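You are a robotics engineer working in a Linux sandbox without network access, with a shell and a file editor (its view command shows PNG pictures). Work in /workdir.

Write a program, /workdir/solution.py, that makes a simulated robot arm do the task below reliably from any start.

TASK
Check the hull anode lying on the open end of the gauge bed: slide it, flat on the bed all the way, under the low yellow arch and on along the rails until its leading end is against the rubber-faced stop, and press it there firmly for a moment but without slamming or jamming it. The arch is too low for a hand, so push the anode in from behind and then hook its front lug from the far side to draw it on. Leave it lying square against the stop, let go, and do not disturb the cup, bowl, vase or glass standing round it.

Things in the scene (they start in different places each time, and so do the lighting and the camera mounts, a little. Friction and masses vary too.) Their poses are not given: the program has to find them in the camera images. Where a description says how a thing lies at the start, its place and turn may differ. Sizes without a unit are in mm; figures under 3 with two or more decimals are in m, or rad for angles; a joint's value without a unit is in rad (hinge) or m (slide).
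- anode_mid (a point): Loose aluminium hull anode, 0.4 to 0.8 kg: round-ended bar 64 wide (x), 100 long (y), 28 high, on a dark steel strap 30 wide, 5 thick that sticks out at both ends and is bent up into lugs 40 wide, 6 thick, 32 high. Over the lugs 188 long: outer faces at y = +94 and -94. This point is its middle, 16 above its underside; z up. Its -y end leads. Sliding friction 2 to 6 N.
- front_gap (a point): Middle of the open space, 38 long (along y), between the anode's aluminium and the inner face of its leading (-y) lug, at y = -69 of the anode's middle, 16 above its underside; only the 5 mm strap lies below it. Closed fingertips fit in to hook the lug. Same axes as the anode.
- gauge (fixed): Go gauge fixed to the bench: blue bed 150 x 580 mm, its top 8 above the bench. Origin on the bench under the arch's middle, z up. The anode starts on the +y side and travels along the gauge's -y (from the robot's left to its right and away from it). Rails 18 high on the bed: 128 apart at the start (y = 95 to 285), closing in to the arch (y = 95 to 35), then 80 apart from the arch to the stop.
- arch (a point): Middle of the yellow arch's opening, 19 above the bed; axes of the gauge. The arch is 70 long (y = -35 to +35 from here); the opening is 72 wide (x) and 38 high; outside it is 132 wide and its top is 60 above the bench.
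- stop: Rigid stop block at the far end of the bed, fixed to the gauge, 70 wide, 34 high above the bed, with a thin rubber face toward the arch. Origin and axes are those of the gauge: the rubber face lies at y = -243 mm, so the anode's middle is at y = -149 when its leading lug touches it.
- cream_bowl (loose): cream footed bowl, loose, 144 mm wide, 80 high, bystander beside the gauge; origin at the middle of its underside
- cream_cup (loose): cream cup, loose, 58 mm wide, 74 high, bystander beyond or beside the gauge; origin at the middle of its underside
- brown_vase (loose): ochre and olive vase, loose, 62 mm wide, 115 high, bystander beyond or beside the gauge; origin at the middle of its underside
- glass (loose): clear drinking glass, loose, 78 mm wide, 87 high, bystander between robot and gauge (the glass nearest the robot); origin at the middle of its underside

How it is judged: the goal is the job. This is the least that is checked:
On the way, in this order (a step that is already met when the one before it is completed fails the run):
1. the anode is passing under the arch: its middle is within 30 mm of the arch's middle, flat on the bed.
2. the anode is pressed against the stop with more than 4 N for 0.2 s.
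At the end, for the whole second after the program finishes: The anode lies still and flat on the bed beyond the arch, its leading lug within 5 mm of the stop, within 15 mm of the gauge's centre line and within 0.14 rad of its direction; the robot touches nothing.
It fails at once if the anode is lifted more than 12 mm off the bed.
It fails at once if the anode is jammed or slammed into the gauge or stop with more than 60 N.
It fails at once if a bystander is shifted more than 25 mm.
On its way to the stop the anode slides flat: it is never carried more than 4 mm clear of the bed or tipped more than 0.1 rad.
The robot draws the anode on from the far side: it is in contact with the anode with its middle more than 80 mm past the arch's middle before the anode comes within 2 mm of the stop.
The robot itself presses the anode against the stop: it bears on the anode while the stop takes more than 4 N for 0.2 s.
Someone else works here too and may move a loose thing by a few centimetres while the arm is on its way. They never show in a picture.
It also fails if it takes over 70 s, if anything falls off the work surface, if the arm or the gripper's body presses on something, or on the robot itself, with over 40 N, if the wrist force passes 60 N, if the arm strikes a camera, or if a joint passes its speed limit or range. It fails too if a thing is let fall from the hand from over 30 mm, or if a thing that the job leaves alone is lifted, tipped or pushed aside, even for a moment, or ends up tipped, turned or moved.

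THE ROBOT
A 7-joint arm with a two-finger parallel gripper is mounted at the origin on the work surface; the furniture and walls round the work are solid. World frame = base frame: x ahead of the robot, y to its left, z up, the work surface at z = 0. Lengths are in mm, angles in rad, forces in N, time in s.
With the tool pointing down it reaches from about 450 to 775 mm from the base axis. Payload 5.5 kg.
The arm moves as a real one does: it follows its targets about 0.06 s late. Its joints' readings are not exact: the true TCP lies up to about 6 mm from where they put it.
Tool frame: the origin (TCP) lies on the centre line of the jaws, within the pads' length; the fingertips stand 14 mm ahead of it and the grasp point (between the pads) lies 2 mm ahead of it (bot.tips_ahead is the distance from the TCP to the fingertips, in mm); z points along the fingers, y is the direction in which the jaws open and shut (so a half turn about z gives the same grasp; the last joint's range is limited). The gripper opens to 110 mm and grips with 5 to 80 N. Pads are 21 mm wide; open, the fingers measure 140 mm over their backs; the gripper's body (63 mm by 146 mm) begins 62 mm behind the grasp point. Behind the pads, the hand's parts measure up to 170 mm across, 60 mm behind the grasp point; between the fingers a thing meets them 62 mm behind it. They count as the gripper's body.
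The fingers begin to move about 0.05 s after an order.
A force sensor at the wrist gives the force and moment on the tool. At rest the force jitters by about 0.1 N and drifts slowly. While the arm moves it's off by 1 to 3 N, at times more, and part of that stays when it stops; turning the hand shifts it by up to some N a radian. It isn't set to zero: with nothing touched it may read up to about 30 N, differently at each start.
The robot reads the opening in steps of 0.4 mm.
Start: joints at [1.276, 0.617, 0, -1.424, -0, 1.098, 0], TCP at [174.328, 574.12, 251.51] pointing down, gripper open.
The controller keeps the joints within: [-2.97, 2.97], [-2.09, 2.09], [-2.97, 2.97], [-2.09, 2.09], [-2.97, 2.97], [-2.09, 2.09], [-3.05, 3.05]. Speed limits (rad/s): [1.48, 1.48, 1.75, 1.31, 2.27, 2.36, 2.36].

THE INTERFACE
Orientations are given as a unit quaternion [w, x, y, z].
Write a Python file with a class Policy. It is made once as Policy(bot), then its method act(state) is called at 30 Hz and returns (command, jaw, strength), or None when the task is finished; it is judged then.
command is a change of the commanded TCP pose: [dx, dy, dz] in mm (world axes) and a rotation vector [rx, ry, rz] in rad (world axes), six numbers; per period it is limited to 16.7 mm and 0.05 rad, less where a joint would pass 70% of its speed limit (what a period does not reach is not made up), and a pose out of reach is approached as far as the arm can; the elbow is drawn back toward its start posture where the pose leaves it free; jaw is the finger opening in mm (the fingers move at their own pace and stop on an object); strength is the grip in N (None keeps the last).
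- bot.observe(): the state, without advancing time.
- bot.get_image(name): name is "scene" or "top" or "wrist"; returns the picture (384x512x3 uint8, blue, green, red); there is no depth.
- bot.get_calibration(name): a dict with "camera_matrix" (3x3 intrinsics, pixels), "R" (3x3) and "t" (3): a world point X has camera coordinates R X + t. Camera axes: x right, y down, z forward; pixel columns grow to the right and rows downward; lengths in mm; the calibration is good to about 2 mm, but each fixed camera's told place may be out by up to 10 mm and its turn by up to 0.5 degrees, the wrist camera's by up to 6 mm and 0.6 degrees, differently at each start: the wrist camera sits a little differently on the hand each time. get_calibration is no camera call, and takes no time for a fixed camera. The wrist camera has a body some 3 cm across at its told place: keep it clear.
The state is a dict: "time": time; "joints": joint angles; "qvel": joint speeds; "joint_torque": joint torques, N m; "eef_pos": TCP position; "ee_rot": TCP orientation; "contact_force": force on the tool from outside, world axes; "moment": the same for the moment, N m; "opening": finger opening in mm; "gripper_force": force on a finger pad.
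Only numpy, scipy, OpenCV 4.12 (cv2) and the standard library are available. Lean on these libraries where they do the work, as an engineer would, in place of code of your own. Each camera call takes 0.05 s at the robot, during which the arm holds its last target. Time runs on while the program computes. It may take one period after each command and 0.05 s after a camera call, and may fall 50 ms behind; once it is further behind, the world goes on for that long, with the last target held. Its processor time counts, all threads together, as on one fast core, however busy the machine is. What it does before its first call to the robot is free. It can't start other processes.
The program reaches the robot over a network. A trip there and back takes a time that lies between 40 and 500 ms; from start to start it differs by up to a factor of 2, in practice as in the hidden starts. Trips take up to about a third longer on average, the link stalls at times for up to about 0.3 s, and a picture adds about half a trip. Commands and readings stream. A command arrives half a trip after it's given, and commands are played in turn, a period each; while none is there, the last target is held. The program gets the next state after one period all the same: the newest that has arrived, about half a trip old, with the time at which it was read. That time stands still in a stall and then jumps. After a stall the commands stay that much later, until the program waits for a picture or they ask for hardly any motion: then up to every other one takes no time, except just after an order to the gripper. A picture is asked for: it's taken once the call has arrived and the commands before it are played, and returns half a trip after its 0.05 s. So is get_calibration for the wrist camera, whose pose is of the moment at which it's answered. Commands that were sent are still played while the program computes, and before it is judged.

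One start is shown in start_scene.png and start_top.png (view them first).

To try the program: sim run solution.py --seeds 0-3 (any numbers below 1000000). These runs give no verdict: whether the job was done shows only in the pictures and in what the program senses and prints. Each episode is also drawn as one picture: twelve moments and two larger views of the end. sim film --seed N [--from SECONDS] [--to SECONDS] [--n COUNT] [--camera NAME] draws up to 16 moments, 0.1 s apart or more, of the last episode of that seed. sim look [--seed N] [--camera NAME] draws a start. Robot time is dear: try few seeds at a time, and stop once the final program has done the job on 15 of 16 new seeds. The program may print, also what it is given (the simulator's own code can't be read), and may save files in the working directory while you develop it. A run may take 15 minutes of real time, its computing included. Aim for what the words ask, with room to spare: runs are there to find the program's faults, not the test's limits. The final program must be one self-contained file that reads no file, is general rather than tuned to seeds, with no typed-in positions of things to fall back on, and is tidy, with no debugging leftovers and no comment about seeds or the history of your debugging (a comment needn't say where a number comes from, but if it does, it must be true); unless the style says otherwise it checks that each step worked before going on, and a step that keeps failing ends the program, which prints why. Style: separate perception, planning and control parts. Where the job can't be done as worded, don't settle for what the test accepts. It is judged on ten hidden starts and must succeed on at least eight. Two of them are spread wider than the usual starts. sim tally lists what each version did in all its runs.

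View /workdir/start_scene.png

View /workdir/start_top.png

```bash
cd /workdir; ls -la; sim --help; sim run --help; sim film --help; sim look --help; nproc; python3 -V
```

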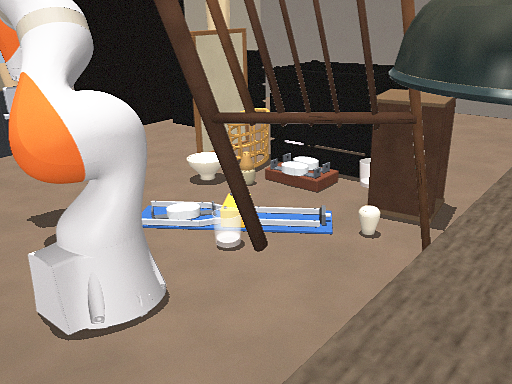

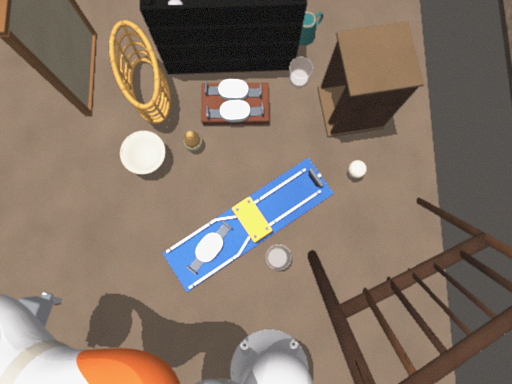

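```text
total 652
drwxr-xr-x  3 agent agent   4096 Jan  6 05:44 .
drwxr-xr-x 23 root  root    4096 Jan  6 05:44 ..
drwxr-xr-x  2 agent agent   4096 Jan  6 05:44 pics
-rw-r--r--  1 agent agent 337521 Jan  1  1970 start_scene.png
-rw-r--r--  1 agent agent 314599 Jan  1  1970 start_top.png
usage: sim [-h] {run,look,film,tally} ...

positional arguments:
  {run,look,film,tally}

options:
  -h, --help            show this help message and exit
usage: sim run [-h] [--seeds SEEDS] [--film] program

positional arguments:
  program

options:
  -h, --help     show this help message and exit
  --seeds SEEDS
  --film
usage: sim film [-h] [--seed SEED] [--from START] [--to STOP] [--n N]
                [--camera CAMERA]

options:
  -h, --help       show this help message and exit
  --seed SEED
  --from START
  --to STOP
  --n N
  --camera CAMERA
usage: sim look [-h] [--seed SEED] [--camera CAMERA]

options:
  -h, --help       show this help message and exit
  --seed SEED
  --camera CAMERA
4
Python 3.13.15
```

```bash
cd /workdir; for s in 1 2 3 4 5 6; do sim look --seed $s --camera top; done; sim look --seed 1 --camera wrist;  sim look --seed 1; ls pics; sim tally
```

```text
picture: /workdir/pics/look_1.png
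picture: /workdir/pics/look_2.png
picture: /workdir/pics/look_3.png
picture: /workdir/pics/look_4.png
picture: /workdir/pics/look_5.png
picture: /workdir/pics/look_6.png
picture: /workdir/pics/look_7.png
picture: /workdir/pics/look_8.png
look_1.png
look_2.png
look_3.png
look_4.png
look_5.png
look_6.png
look_7.png
look_8.png
no runs yet
```

```bash
cd /workdir; python3 -c "
import cv2,numpy as np
I=[cv2.imread(f'pics/look_{i}.png') for i in range(1,9)]
print([i.shape for i in I])
cv2.imwrite('m.png',np.vstack([np.hstack(I[0:3]),np.hstack(I[3:6])]))"
```

View /workdir/m.png

View /workdir/pics/look_7.png

View /workdir/pics/look_8.png

```text
[(384, 512, 3), (384, 512, 3), (384, 512, 3), (384, 512, 3), (384, 512, 3), (384, 512, 3), (384, 512, 3), (384, 512, 3)]
```

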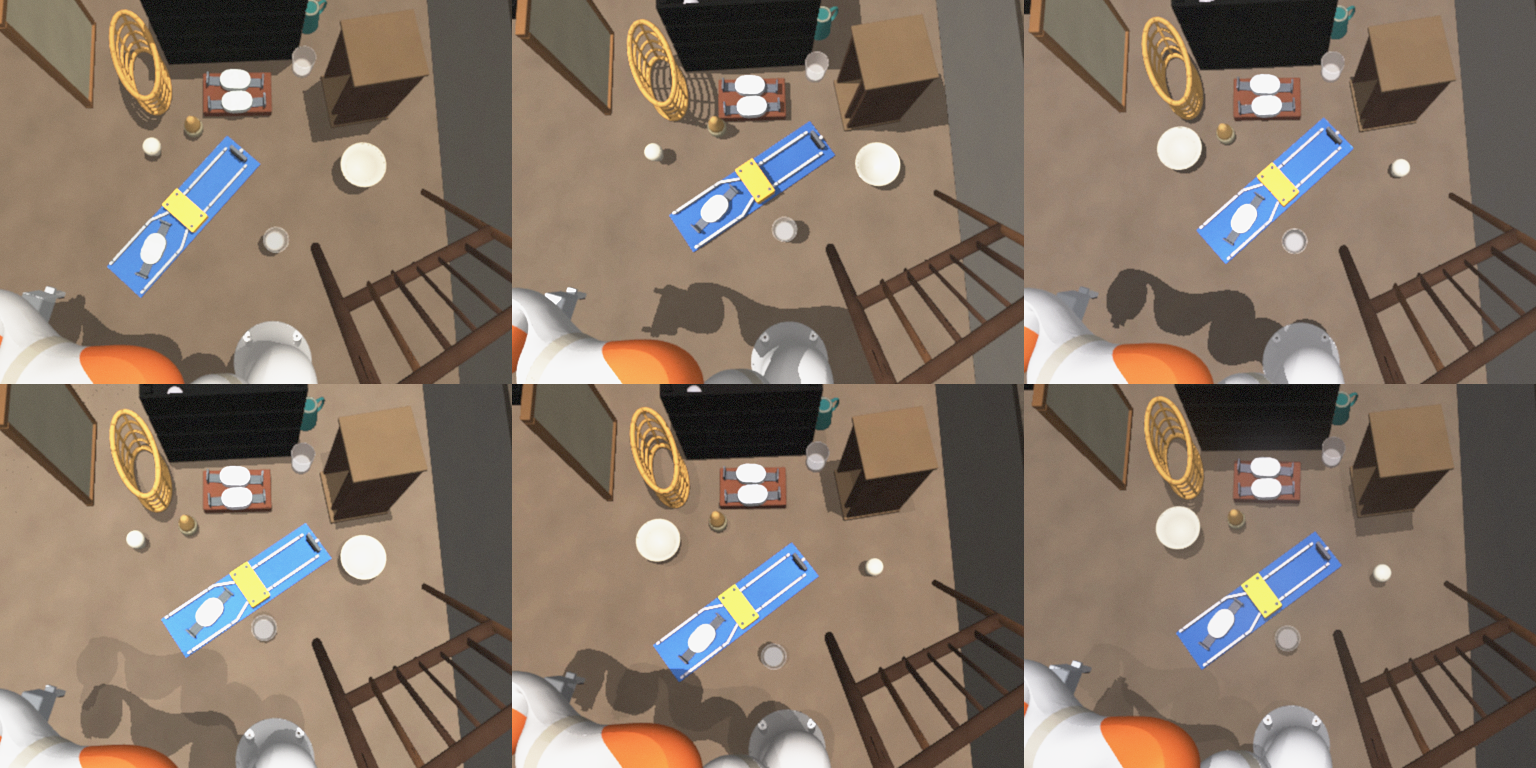

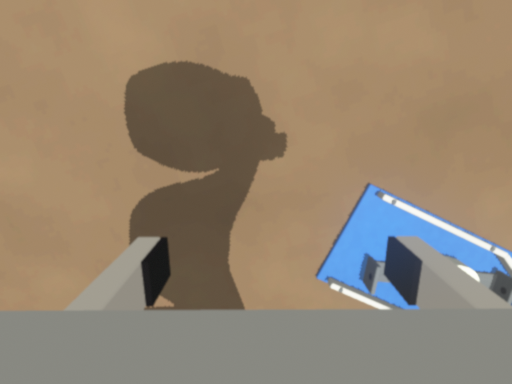

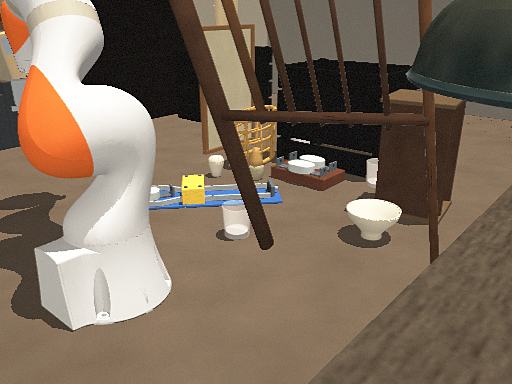

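```bash
mkdir -p /workdir/dev; cd /workdir; cat > dev/survey.py <<'E'
import numpy as np, cv2, pickle, time
from scipy.spatial.transform import Rotation as Rot
def rot(q): return Rot.from_quat([q[1],q[2],q[3],q[0]])
def plane(cal,uv,z):
    K,R,t=[np.array(cal[k]) for k in('camera_matrix','R','t')]
    d=np.c_[uv,np.ones(len(uv))]@np.linalg.inv(K).T@R; c=-R.T@t
    return c+d*((z-c[2])/d[:,2])[:,None]
class Policy:
    def __init__(s,bot): s.bot=bot; s.g=s.run(); s.log=[]; s.st=[]; s.jaw=110
    def act(s,st):
        s.s=st; s.st.append(st)
        try: return next(s.g),s.jaw,30
        except StopIteration:
            pickle.dump((s.log,s.st),open(f'/workdir/dev/sv_{int(time.time()*10)%1000000}.pkl','wb')); return None
    def snap(s,n):
        im=s.bot.get_image(n); c=s.bot.get_calibration(n); s.log.append((n,im,c,s.bot.observe())); return im,c
    def go(s,p,R,T):
        n=int(T*30); u=np.linspace(0,1,n+1); u=u*u*(3-2*u); d=np.r_[p-s.p,(R*s.R.inv()).as_rotvec()]
        for k in np.diff(u): yield d*k
        s.p=p;s.R=R
        for i in range(20): yield np.zeros(6)
        print(s.s['time'],p.round(1),np.round(s.s['eef_pos'],1),np.round(s.s['joints'],2),np.round(s.s['contact_force'],1),s.s['opening'])
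    def run(s):
        s.p=np.array(s.s['eef_pos']); s.R=rot(s.s['ee_rot']); print(s.s, s.R.as_matrix(),s.bot.tips_ahead)
        im,c=s.snap('top'); print(c); _,cw=s.snap('wrist'); print(cw)
        print('cam in tool',s.R.inv().apply(-np.array(cw['R']).T@cw['t']-s.p), s.R.as_matrix().T@np.array(cw['R']).T)
        h=cv2.cvtColor(im,cv2.COLOR_BGR2HSV)
        m=cv2.inRange(h,(100,120,80),(125,255,255)); m=cv2.morphologyEx(m,cv2.MORPH_OPEN,np.ones((2,2),np.uint8))
        P=plane(c,np.argwhere(m)[:,::-1],8)[:,:2]
        (cx,cy),(w,hh),a=cv2.minAreaRect(P.astype('f4')); a=np.radians(a+(90 if hh>w else 0)); d=np.array([np.cos(a),np.sin(a),0])
        if d[1]>0:d=-d
        print(cx,cy,w,hh,d); o=np.array([cx,cy,0])
        camdir=-np.array(cw['R']).T@cw['t']-s.p
        R=Rot.from_rotvec([0,0,np.arctan2(d[1],d[0])-np.arctan2(camdir[1],camdir[0])])*s.R
        s.jaw=0
        yield from s.go(o-d*200+[0,0,250],R,3.0); s.snap('wrist'); s.snap('top')
        yield from s.go(o-d*230+[0,0,150],R,1); s.snap('wrist')
        yield from s.go(o-d*280+[0,0,80],R,1); s.snap('wrist')
        s.jaw=40
        yield from s.go(o-d*280+[0,0,80],R,.5); s.snap('wrist')
        s.jaw=0
        yield from s.go(o-d*100+[0,0,150],R,1.5); s.snap('wrist')
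        yield from s.go(o+d*100+[0,0,120],R,1.5); s.snap('wrist');s.snap('scene')
        yield from s.go(o+d*220+[0,0,120],R,1); s.snap('wrist');s.snap('scene')
E
sim run dev/survey.py --seeds 1-2; ls dev
```

```text
seed 1: ran (17.37 s)
  peaks (forces smoothed over 0.04 s; joint_speed as a share of its limit): {'wrist_N': 1.46, 'joint_speed': 0.37}
  printed:
    {'time': 0.0, 'joints': array([ 1.27600167e+00,  6.17304558e-01,  1.83880226e-06, -1.42440606e+00,
            2.64996688e-06,  1.09830442e+00, -3.94973157e-06]), 'qvel': array([-1.62588464e-03, -6.91385001e-05,  1.84785676e-03,  1.36097992e-03,
            1.23876062e-03,  9.80351591e-04,  7.84545213e-04]), 'joint_torque': array([-4.64820139e-03, -6.01892933e+01, -5.63886678e-01,  2.48746321e+01,
           -6.42497240e-01, -3.08763398e-02,  4.92510379e-03]), 'eef_pos': array([174.32421157, 574.11681479, 251.505327  ]), 'ee_rot': array([ 6.32619054e-04, -5.95592247e-01,  8.03286532e-01,  4.71180361e-04]), 'contact_force': array([ 0.68779535, -4.91775374, -2.16165613]), 'moment': array([ 0.00819325, -0.03312617,  0.05747459]), 'gripper_force': 0.0, 'opening': 110.56500000000001} [[-2.90538950e-01 -9.56863058e-01  4.55085993e-04]
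     [-9.56861866e-01  2.90539306e-01  1.51055168e-03]
     [-1.57761147e-03  3.41966803e-06 -9.99998756e-01]] 14.0
    {'camera_matrix': array([[409.29315363,   0.        , 258.98354919],
           [  0.        , 409.29315363, 198.04257685],
           [  0.        ,   0.        ,   1.        ]]), 'R': array([[-0.01897554, -0.99981914,  0.00127101],
           [-0.98932924,  0.01859275, -0.14450596],
           [ 0.14445619, -0.00399952, -0.98950311]]), 't': array([  54.00288353,  502.00125397, 1280.45276114])}
    {'camera_matrix': array([[293.78468473,   0.        , 259.25411737],
           [  0.        , 293.78468473, 196.02941268],
           [  0.        ,   0.        ,   1.        ]]), 'R': array([[ 9.57116613e-01, -2.89702213e-01, -6.45838269e-04],
           [-2.79942506e-01, -9.25441742e-01,  2.55322884e-01],
           [-7.45652901e-02, -2.44192976e-01, -9.66855629e-01]]), 't': array([ 13.63880801, 546.69419728, 531.34067191])}
    cam in tool [ -64.42016841   13.97945536 -122.54813687] [[-8.73636893e-04  9.66451313e-01  2.56848390e-01]
     [-9.99999411e-01 -1.00968619e-03  3.97807304e-04]
     [ 6.43797664e-04 -2.56847892e-01  9.66451626e-01]]
    455.8748474121094 284.8892517089844 147.57247924804688 575.619384765625 [ 0.73987804 -0.67274103 -0.        ]
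    3.9417 [307.9 419.4 250. ] [307.9 419.4 250. ] [ 1.14  0.47 -0.27 -1.69  0.14  1.    1.78] [-3.2 -2.6 -2.2] 0.35100000000000003
    5.9083 [285.7 439.6 150. ] [285.7 439.6 150. ] [ 1.09  0.62 -0.13 -1.74  0.1   0.79  1.87] [-3.1 -2.9 -1.9] 0.35100000000000003
    7.75 [248.7 473.3  80. ] [248.7 473.3  80. ] [ 1.13  0.76 -0.06 -1.72  0.07  0.66  1.99] [-3.2 -3.2 -1.9] 0.35100000000000003
    9.0917 [248.7 473.3  80. ] [248.7 473.3  80. ] [ 1.12  0.76 -0.04 -1.72  0.05  0.66  2.  ] [-3.2 -3.1 -1.9] 40.014
    11.4333 [381.9 352.2 150. ] [381.9 352.2 150. ] [ 0.76  0.61 -0.02 -1.76  0.02  0.78  1.68] [-2.8 -2.7 -2.1] 0.35100000000000003
    13.775 [529.9 217.6 120. ] [529.9 217.6 120. ] [ 0.4   0.75 -0.02 -1.59  0.01  0.8   1.33] [-3.1 -2.7 -2.1] 0.35100000000000003
    15.7417 [618.6 136.9 120. ] [618.7 136.9 120. ] [ 0.22  0.86 -0.01 -1.37  0.01  0.91  1.17] [-3.  -2.9 -2.2] 0.35100000000000003
seed 2: ran (18.03 s)
  peaks (forces smoothed over 0.04 s; joint_speed as a share of its limit): {'wrist_N': 1.45, 'joint_speed': 0.34}
  printed:
    {'time': 0.0, 'joints': array([ 1.27601452e+00,  6.17304884e-01,  7.97999009e-06, -1.42439745e+00,
           -7.73853647e-06,  1.09831208e+00,  2.41375051e-06]), 'qvel': array([ 1.18539112e-03,  6.90210721e-04,  9.33542590e-04, -1.67295159e-03,
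            1.00381813e-03,  9.25688141e-06,  1.96239586e-04]), 'joint_torque': array([-5.47999073e-03, -6.01943020e+01, -5.72042291e-01,  2.48680769e+01,
           -6.45863137e-01, -3.26017866e-02, -8.91844606e-04]), 'eef_pos': array([174.31649276, 574.12102373, 251.5082019 ]), 'ee_rot': array([ 6.34562347e-04, -5.95598759e-01,  8.03281704e-01,  4.69085613e-04]), 'contact_force': array([-0.20455812, -1.75240226, -7.220091  ]), 'moment': array([-0.02659943, -0.09859104,  0.02303545]), 'gripper_force': 0.0, 'opening': 110.56500000000001} [[-2.90523430e-01 -9.56867767e-01  4.60691027e-04]
     [-9.56866577e-01  2.90523796e-01  1.50950487e-03]
     [-1.57823826e-03 -2.27331224e-06 -9.99998755e-01]] 14.0
    {'camera_matrix': array([[409.29315363,   0.        , 258.98354919],
           [  0.        , 409.29315363, 198.04257685],
           [  0.        ,   0.        ,   1.        ]]), 'R': array([[-0.02970435, -0.99952063, -0.00872664],
           [-0.98568223,  0.03074056, -0.16578768],
           [ 0.16597647,  0.00367708, -0.98612286]]), 't': array([  61.28896718,  524.50465134, 1303.41998575])}
    {'camera_matrix': array([[293.78468473,   0.        , 259.25411737],
           [  0.        , 293.78468473, 196.02941268],
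           [  0.        ,   0.        ,   1.        ]]), 'R': array([[ 9.57116624e-01, -2.89702177e-01, -6.45731877e-04],
           [-2.79942521e-01, -9.25441820e-01,  2.55322585e-01],
           [-7.45650961e-02, -2.44192723e-01, -9.66855708e-01]]), 't': array([ 13.64093109, 546.68155807, 531.34696286])}
    cam in tool [ -64.4079654    13.97127943 -122.55483544] [[-8.57454969e-04  9.66451248e-01  2.56848691e-01]
     [-9.99999422e-01 -9.95475754e-04  4.07338313e-04]
     [ 6.49359265e-04 -2.56848193e-01  9.66451543e-01]]
    577.0239868164062 102.71304321289062 148.95639038085938 579.1551513671875 [ 0.54424029 -0.83892938 -0.        ]
    4.0333 [468.2 270.5 250. ] [468.2 270.5 250. ] [ 0.76  0.52 -0.32 -1.63  0.18  1.03  1.59] [-1.7 -1.8 -7.1] 0.35100000000000003
    6.1083 [451.8 295.7 150. ] [451.9 295.7 150. ] [ 0.7   0.65 -0.16 -1.69  0.13  0.81  1.69] [-1.9 -1.7 -7. ] 0.35100000000000003
    8.0167 [424.6 337.6  80. ] [424.6 337.6  80. ] [ 0.73  0.77 -0.08 -1.7   0.08  0.68  1.82] [-1.9 -1.7 -7.2] 0.35100000000000003
    9.425 [424.6 337.6  80. ] [424.6 337.6  80. ] [ 0.71  0.77 -0.05 -1.7   0.06  0.68  1.84] [-1.8 -1.7 -7.3] 40.014
    11.8333 [522.6 186.6 150. ] [522.6 186.6 150. ] [ 0.36  0.67 -0.03 -1.65  0.02  0.83  1.54] [-1.8 -1.7 -6.9] 0.35100000000000003
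    14.2333 [631.4  18.8 120. ] [631.5  18.8 120. ] [ 0.04  0.85 -0.01 -1.38  0.01  0.91  1.23] [-1.4 -1.6 -7.4] 0.35100000000000003
    16.3 [696.8 -81.9 120. ] [696.8 -81.9 120. ] [-0.11  1.   -0.01 -1.09  0.01  1.05  1.09] [-2.  -1.5 -7.1] 0.35100000000000003
seed 1 drawn, picture: /workdir/pics/film_2_1.png
seed 2 drawn, picture: /workdir/pics/film_2_2.png
2 run
survey.py
sv_143937.pkl
sv_143949.pkl
```

```bash
cd /workdir; python3 -c "
import cv2,numpy as np,pickle,glob
for k,f in enumerate(sorted(glob.glob('dev/sv*.pkl'))):
  L,S=pickle.load(open(f,'rb'))
  I=[l[1] for l in L[2:]]
  cv2.imwrite(f'm{k}.png',np.vstack([np.hstack(I[0:3]),np.hstack(I[3:6]),np.hstack(I[6:9])]))"
```

View /workdir/m0.png

View /workdir/m1.png

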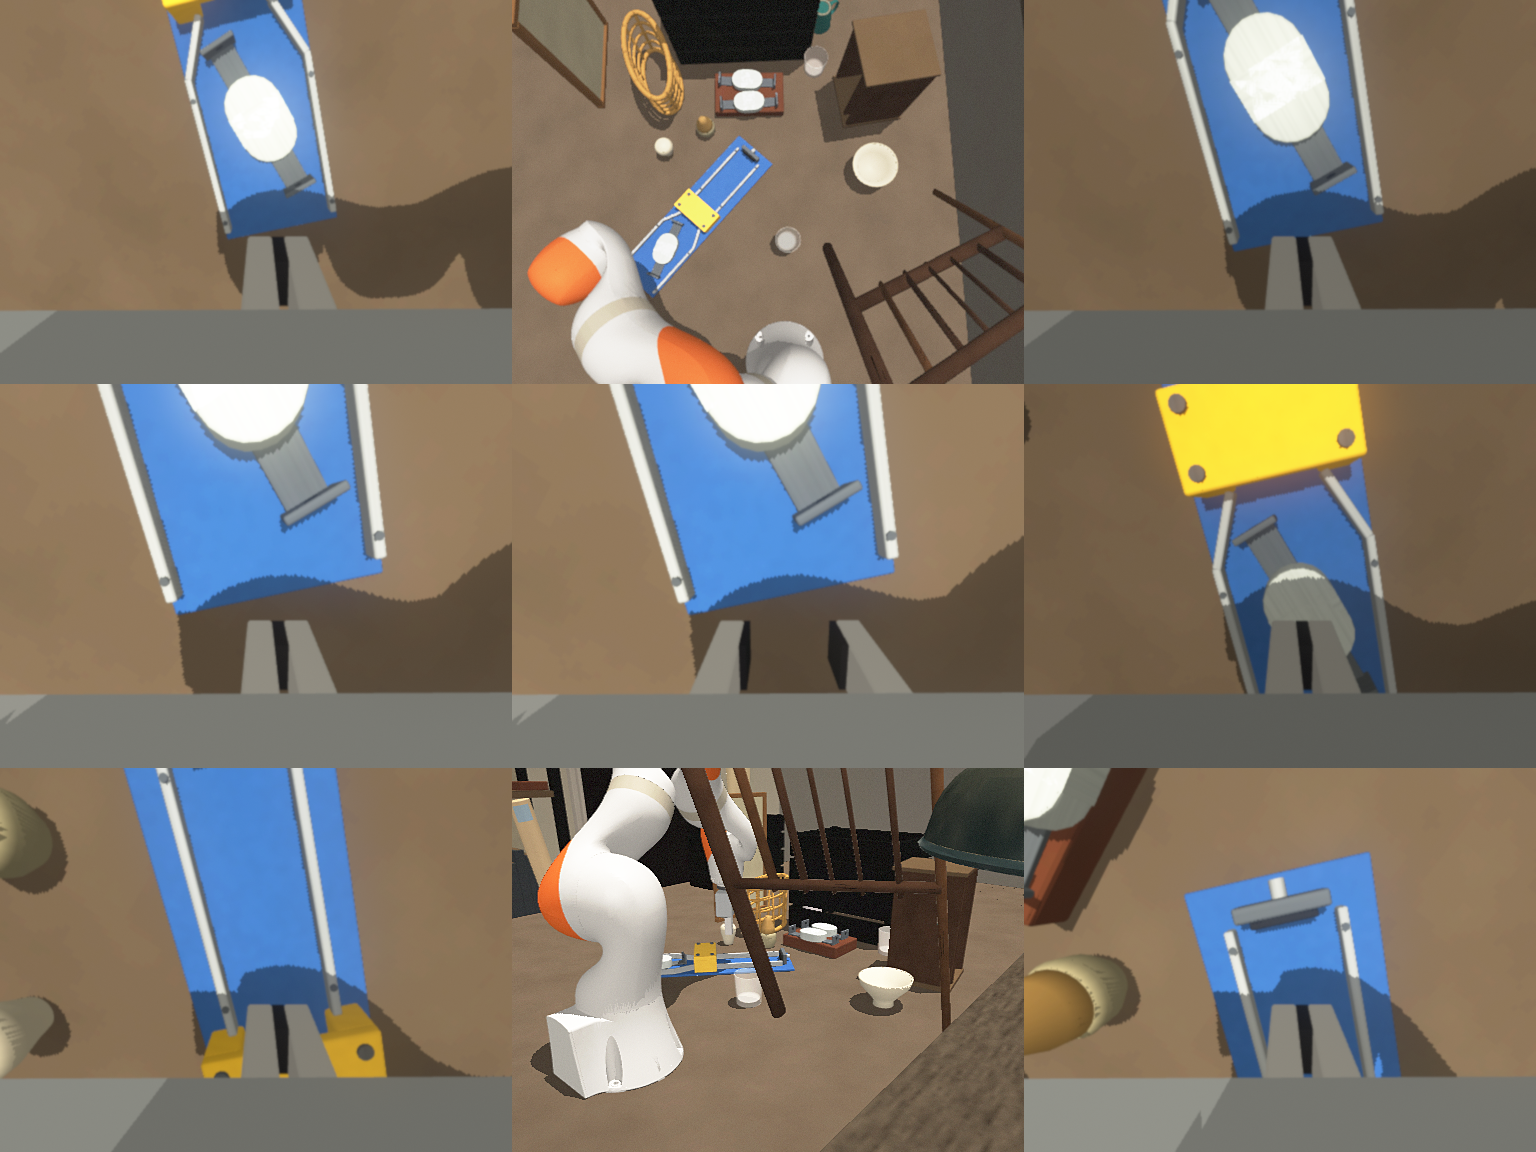

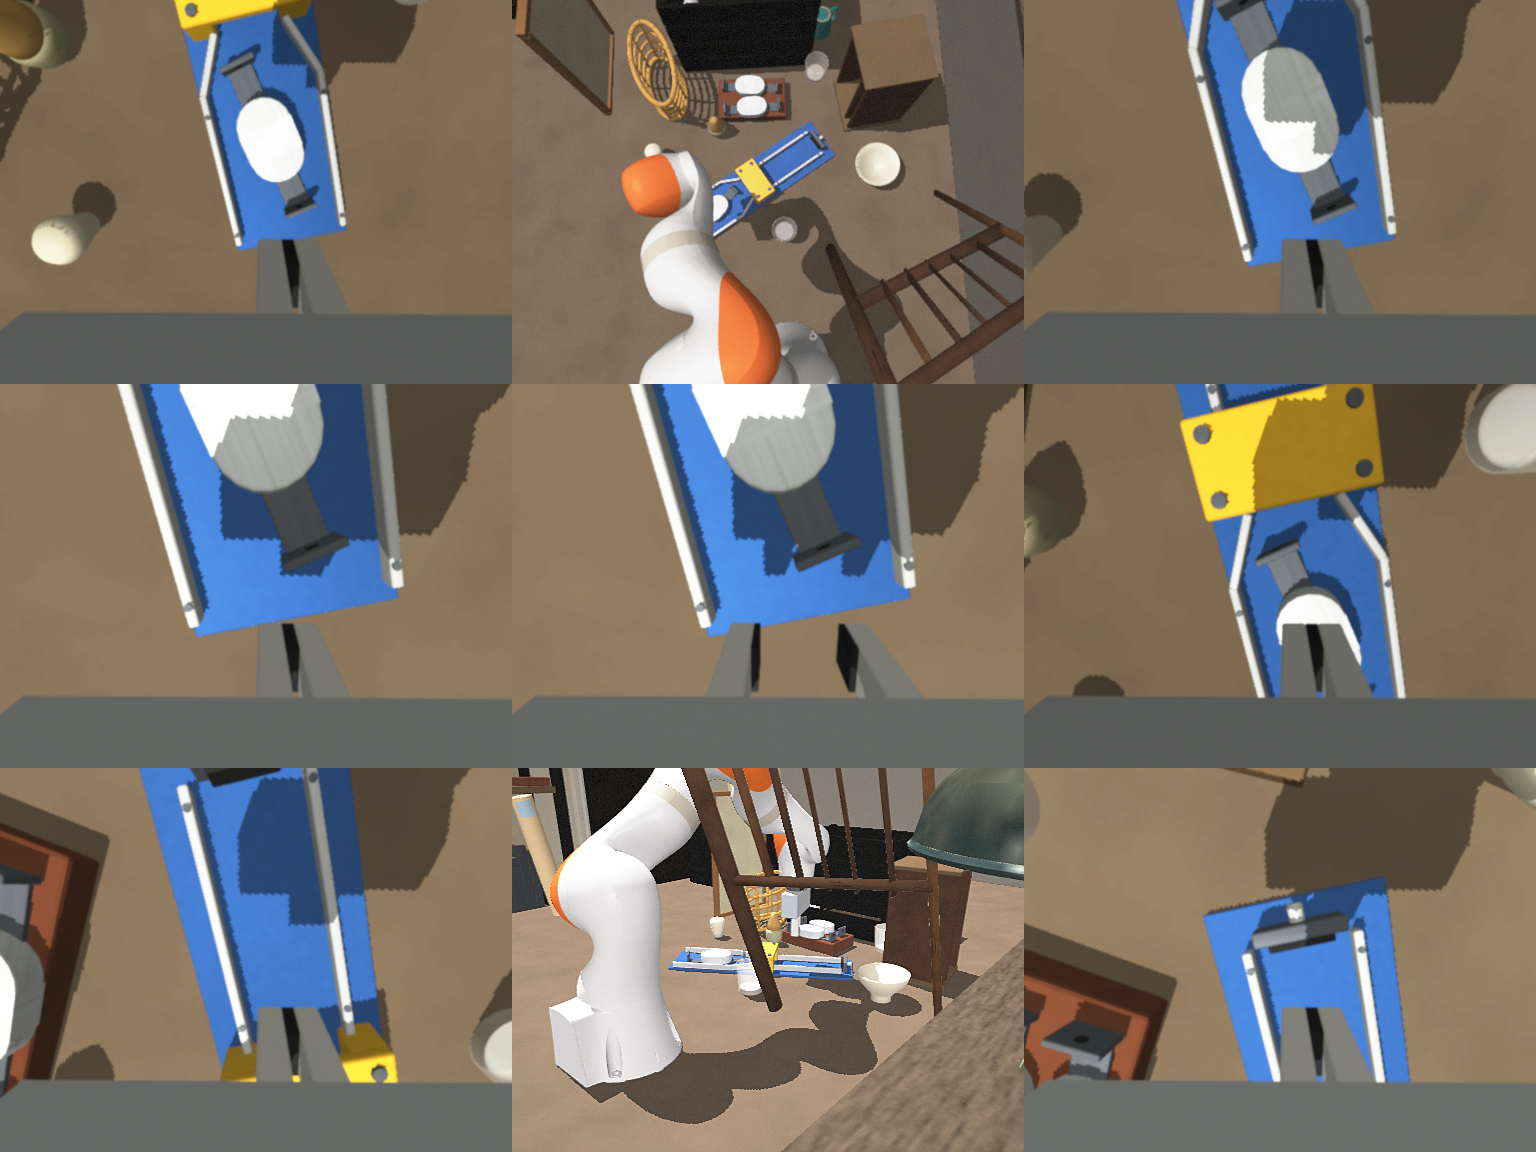

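```bash
cd /workdir; python3 -c "
import cv2,numpy as np,pickle,glob
rows=[]
for k,f in enumerate(sorted(glob.glob('dev/sv*.pkl'))):
  L,S=pickle.load(open(f,'rb'))
  z=lambda im,x,y,w,h,s:cv2.resize(im[y:y+h,x:x+w],None,fx=s,fy=s,interpolation=cv2.INTER_CUBIC)
  rows.append(z(L[1][1],60,220,450,100,3.4)[:,:1530])
  rows.append(np.hstack([z(L[5][1],200,220,150,100,3.4),z(L[6][1],170,220,300,100,3.4)])[:,:1530])
  print([l[3]['opening'] for l in L])
cv2.imwrite('m0.png',np.vstack(rows))
rows=[]
for k,f in enumerate(sorted(glob.glob('dev/sv*.pkl'))):
  L,S=pickle.load(open(f,'rb'))
  rows.append(np.hstack([z(L[7][1],130,40,250,200,3),z(L[5][1],150,0,250,200,3)]))
cv2.imwrite('m1.png',np.vstack(rows))
"
```

View /workdir/m0.png

View /workdir/m1.png

```text
[110.56500000000001, 110.56500000000001, 0.35100000000000003, 0.35100000000000003, 0.35100000000000003, 0.35100000000000003, 40.014, 0.35100000000000003, 0.35100000000000003, 0.35100000000000003, 0.35100000000000003, 0.35100000000000003]
[110.56500000000001, 110.56500000000001, 0.35100000000000003, 0.35100000000000003, 0.35100000000000003, 0.35100000000000003, 40.014, 0.35100000000000003, 0.35100000000000003, 0.35100000000000003, 0.35100000000000003, 0.35100000000000003]
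```

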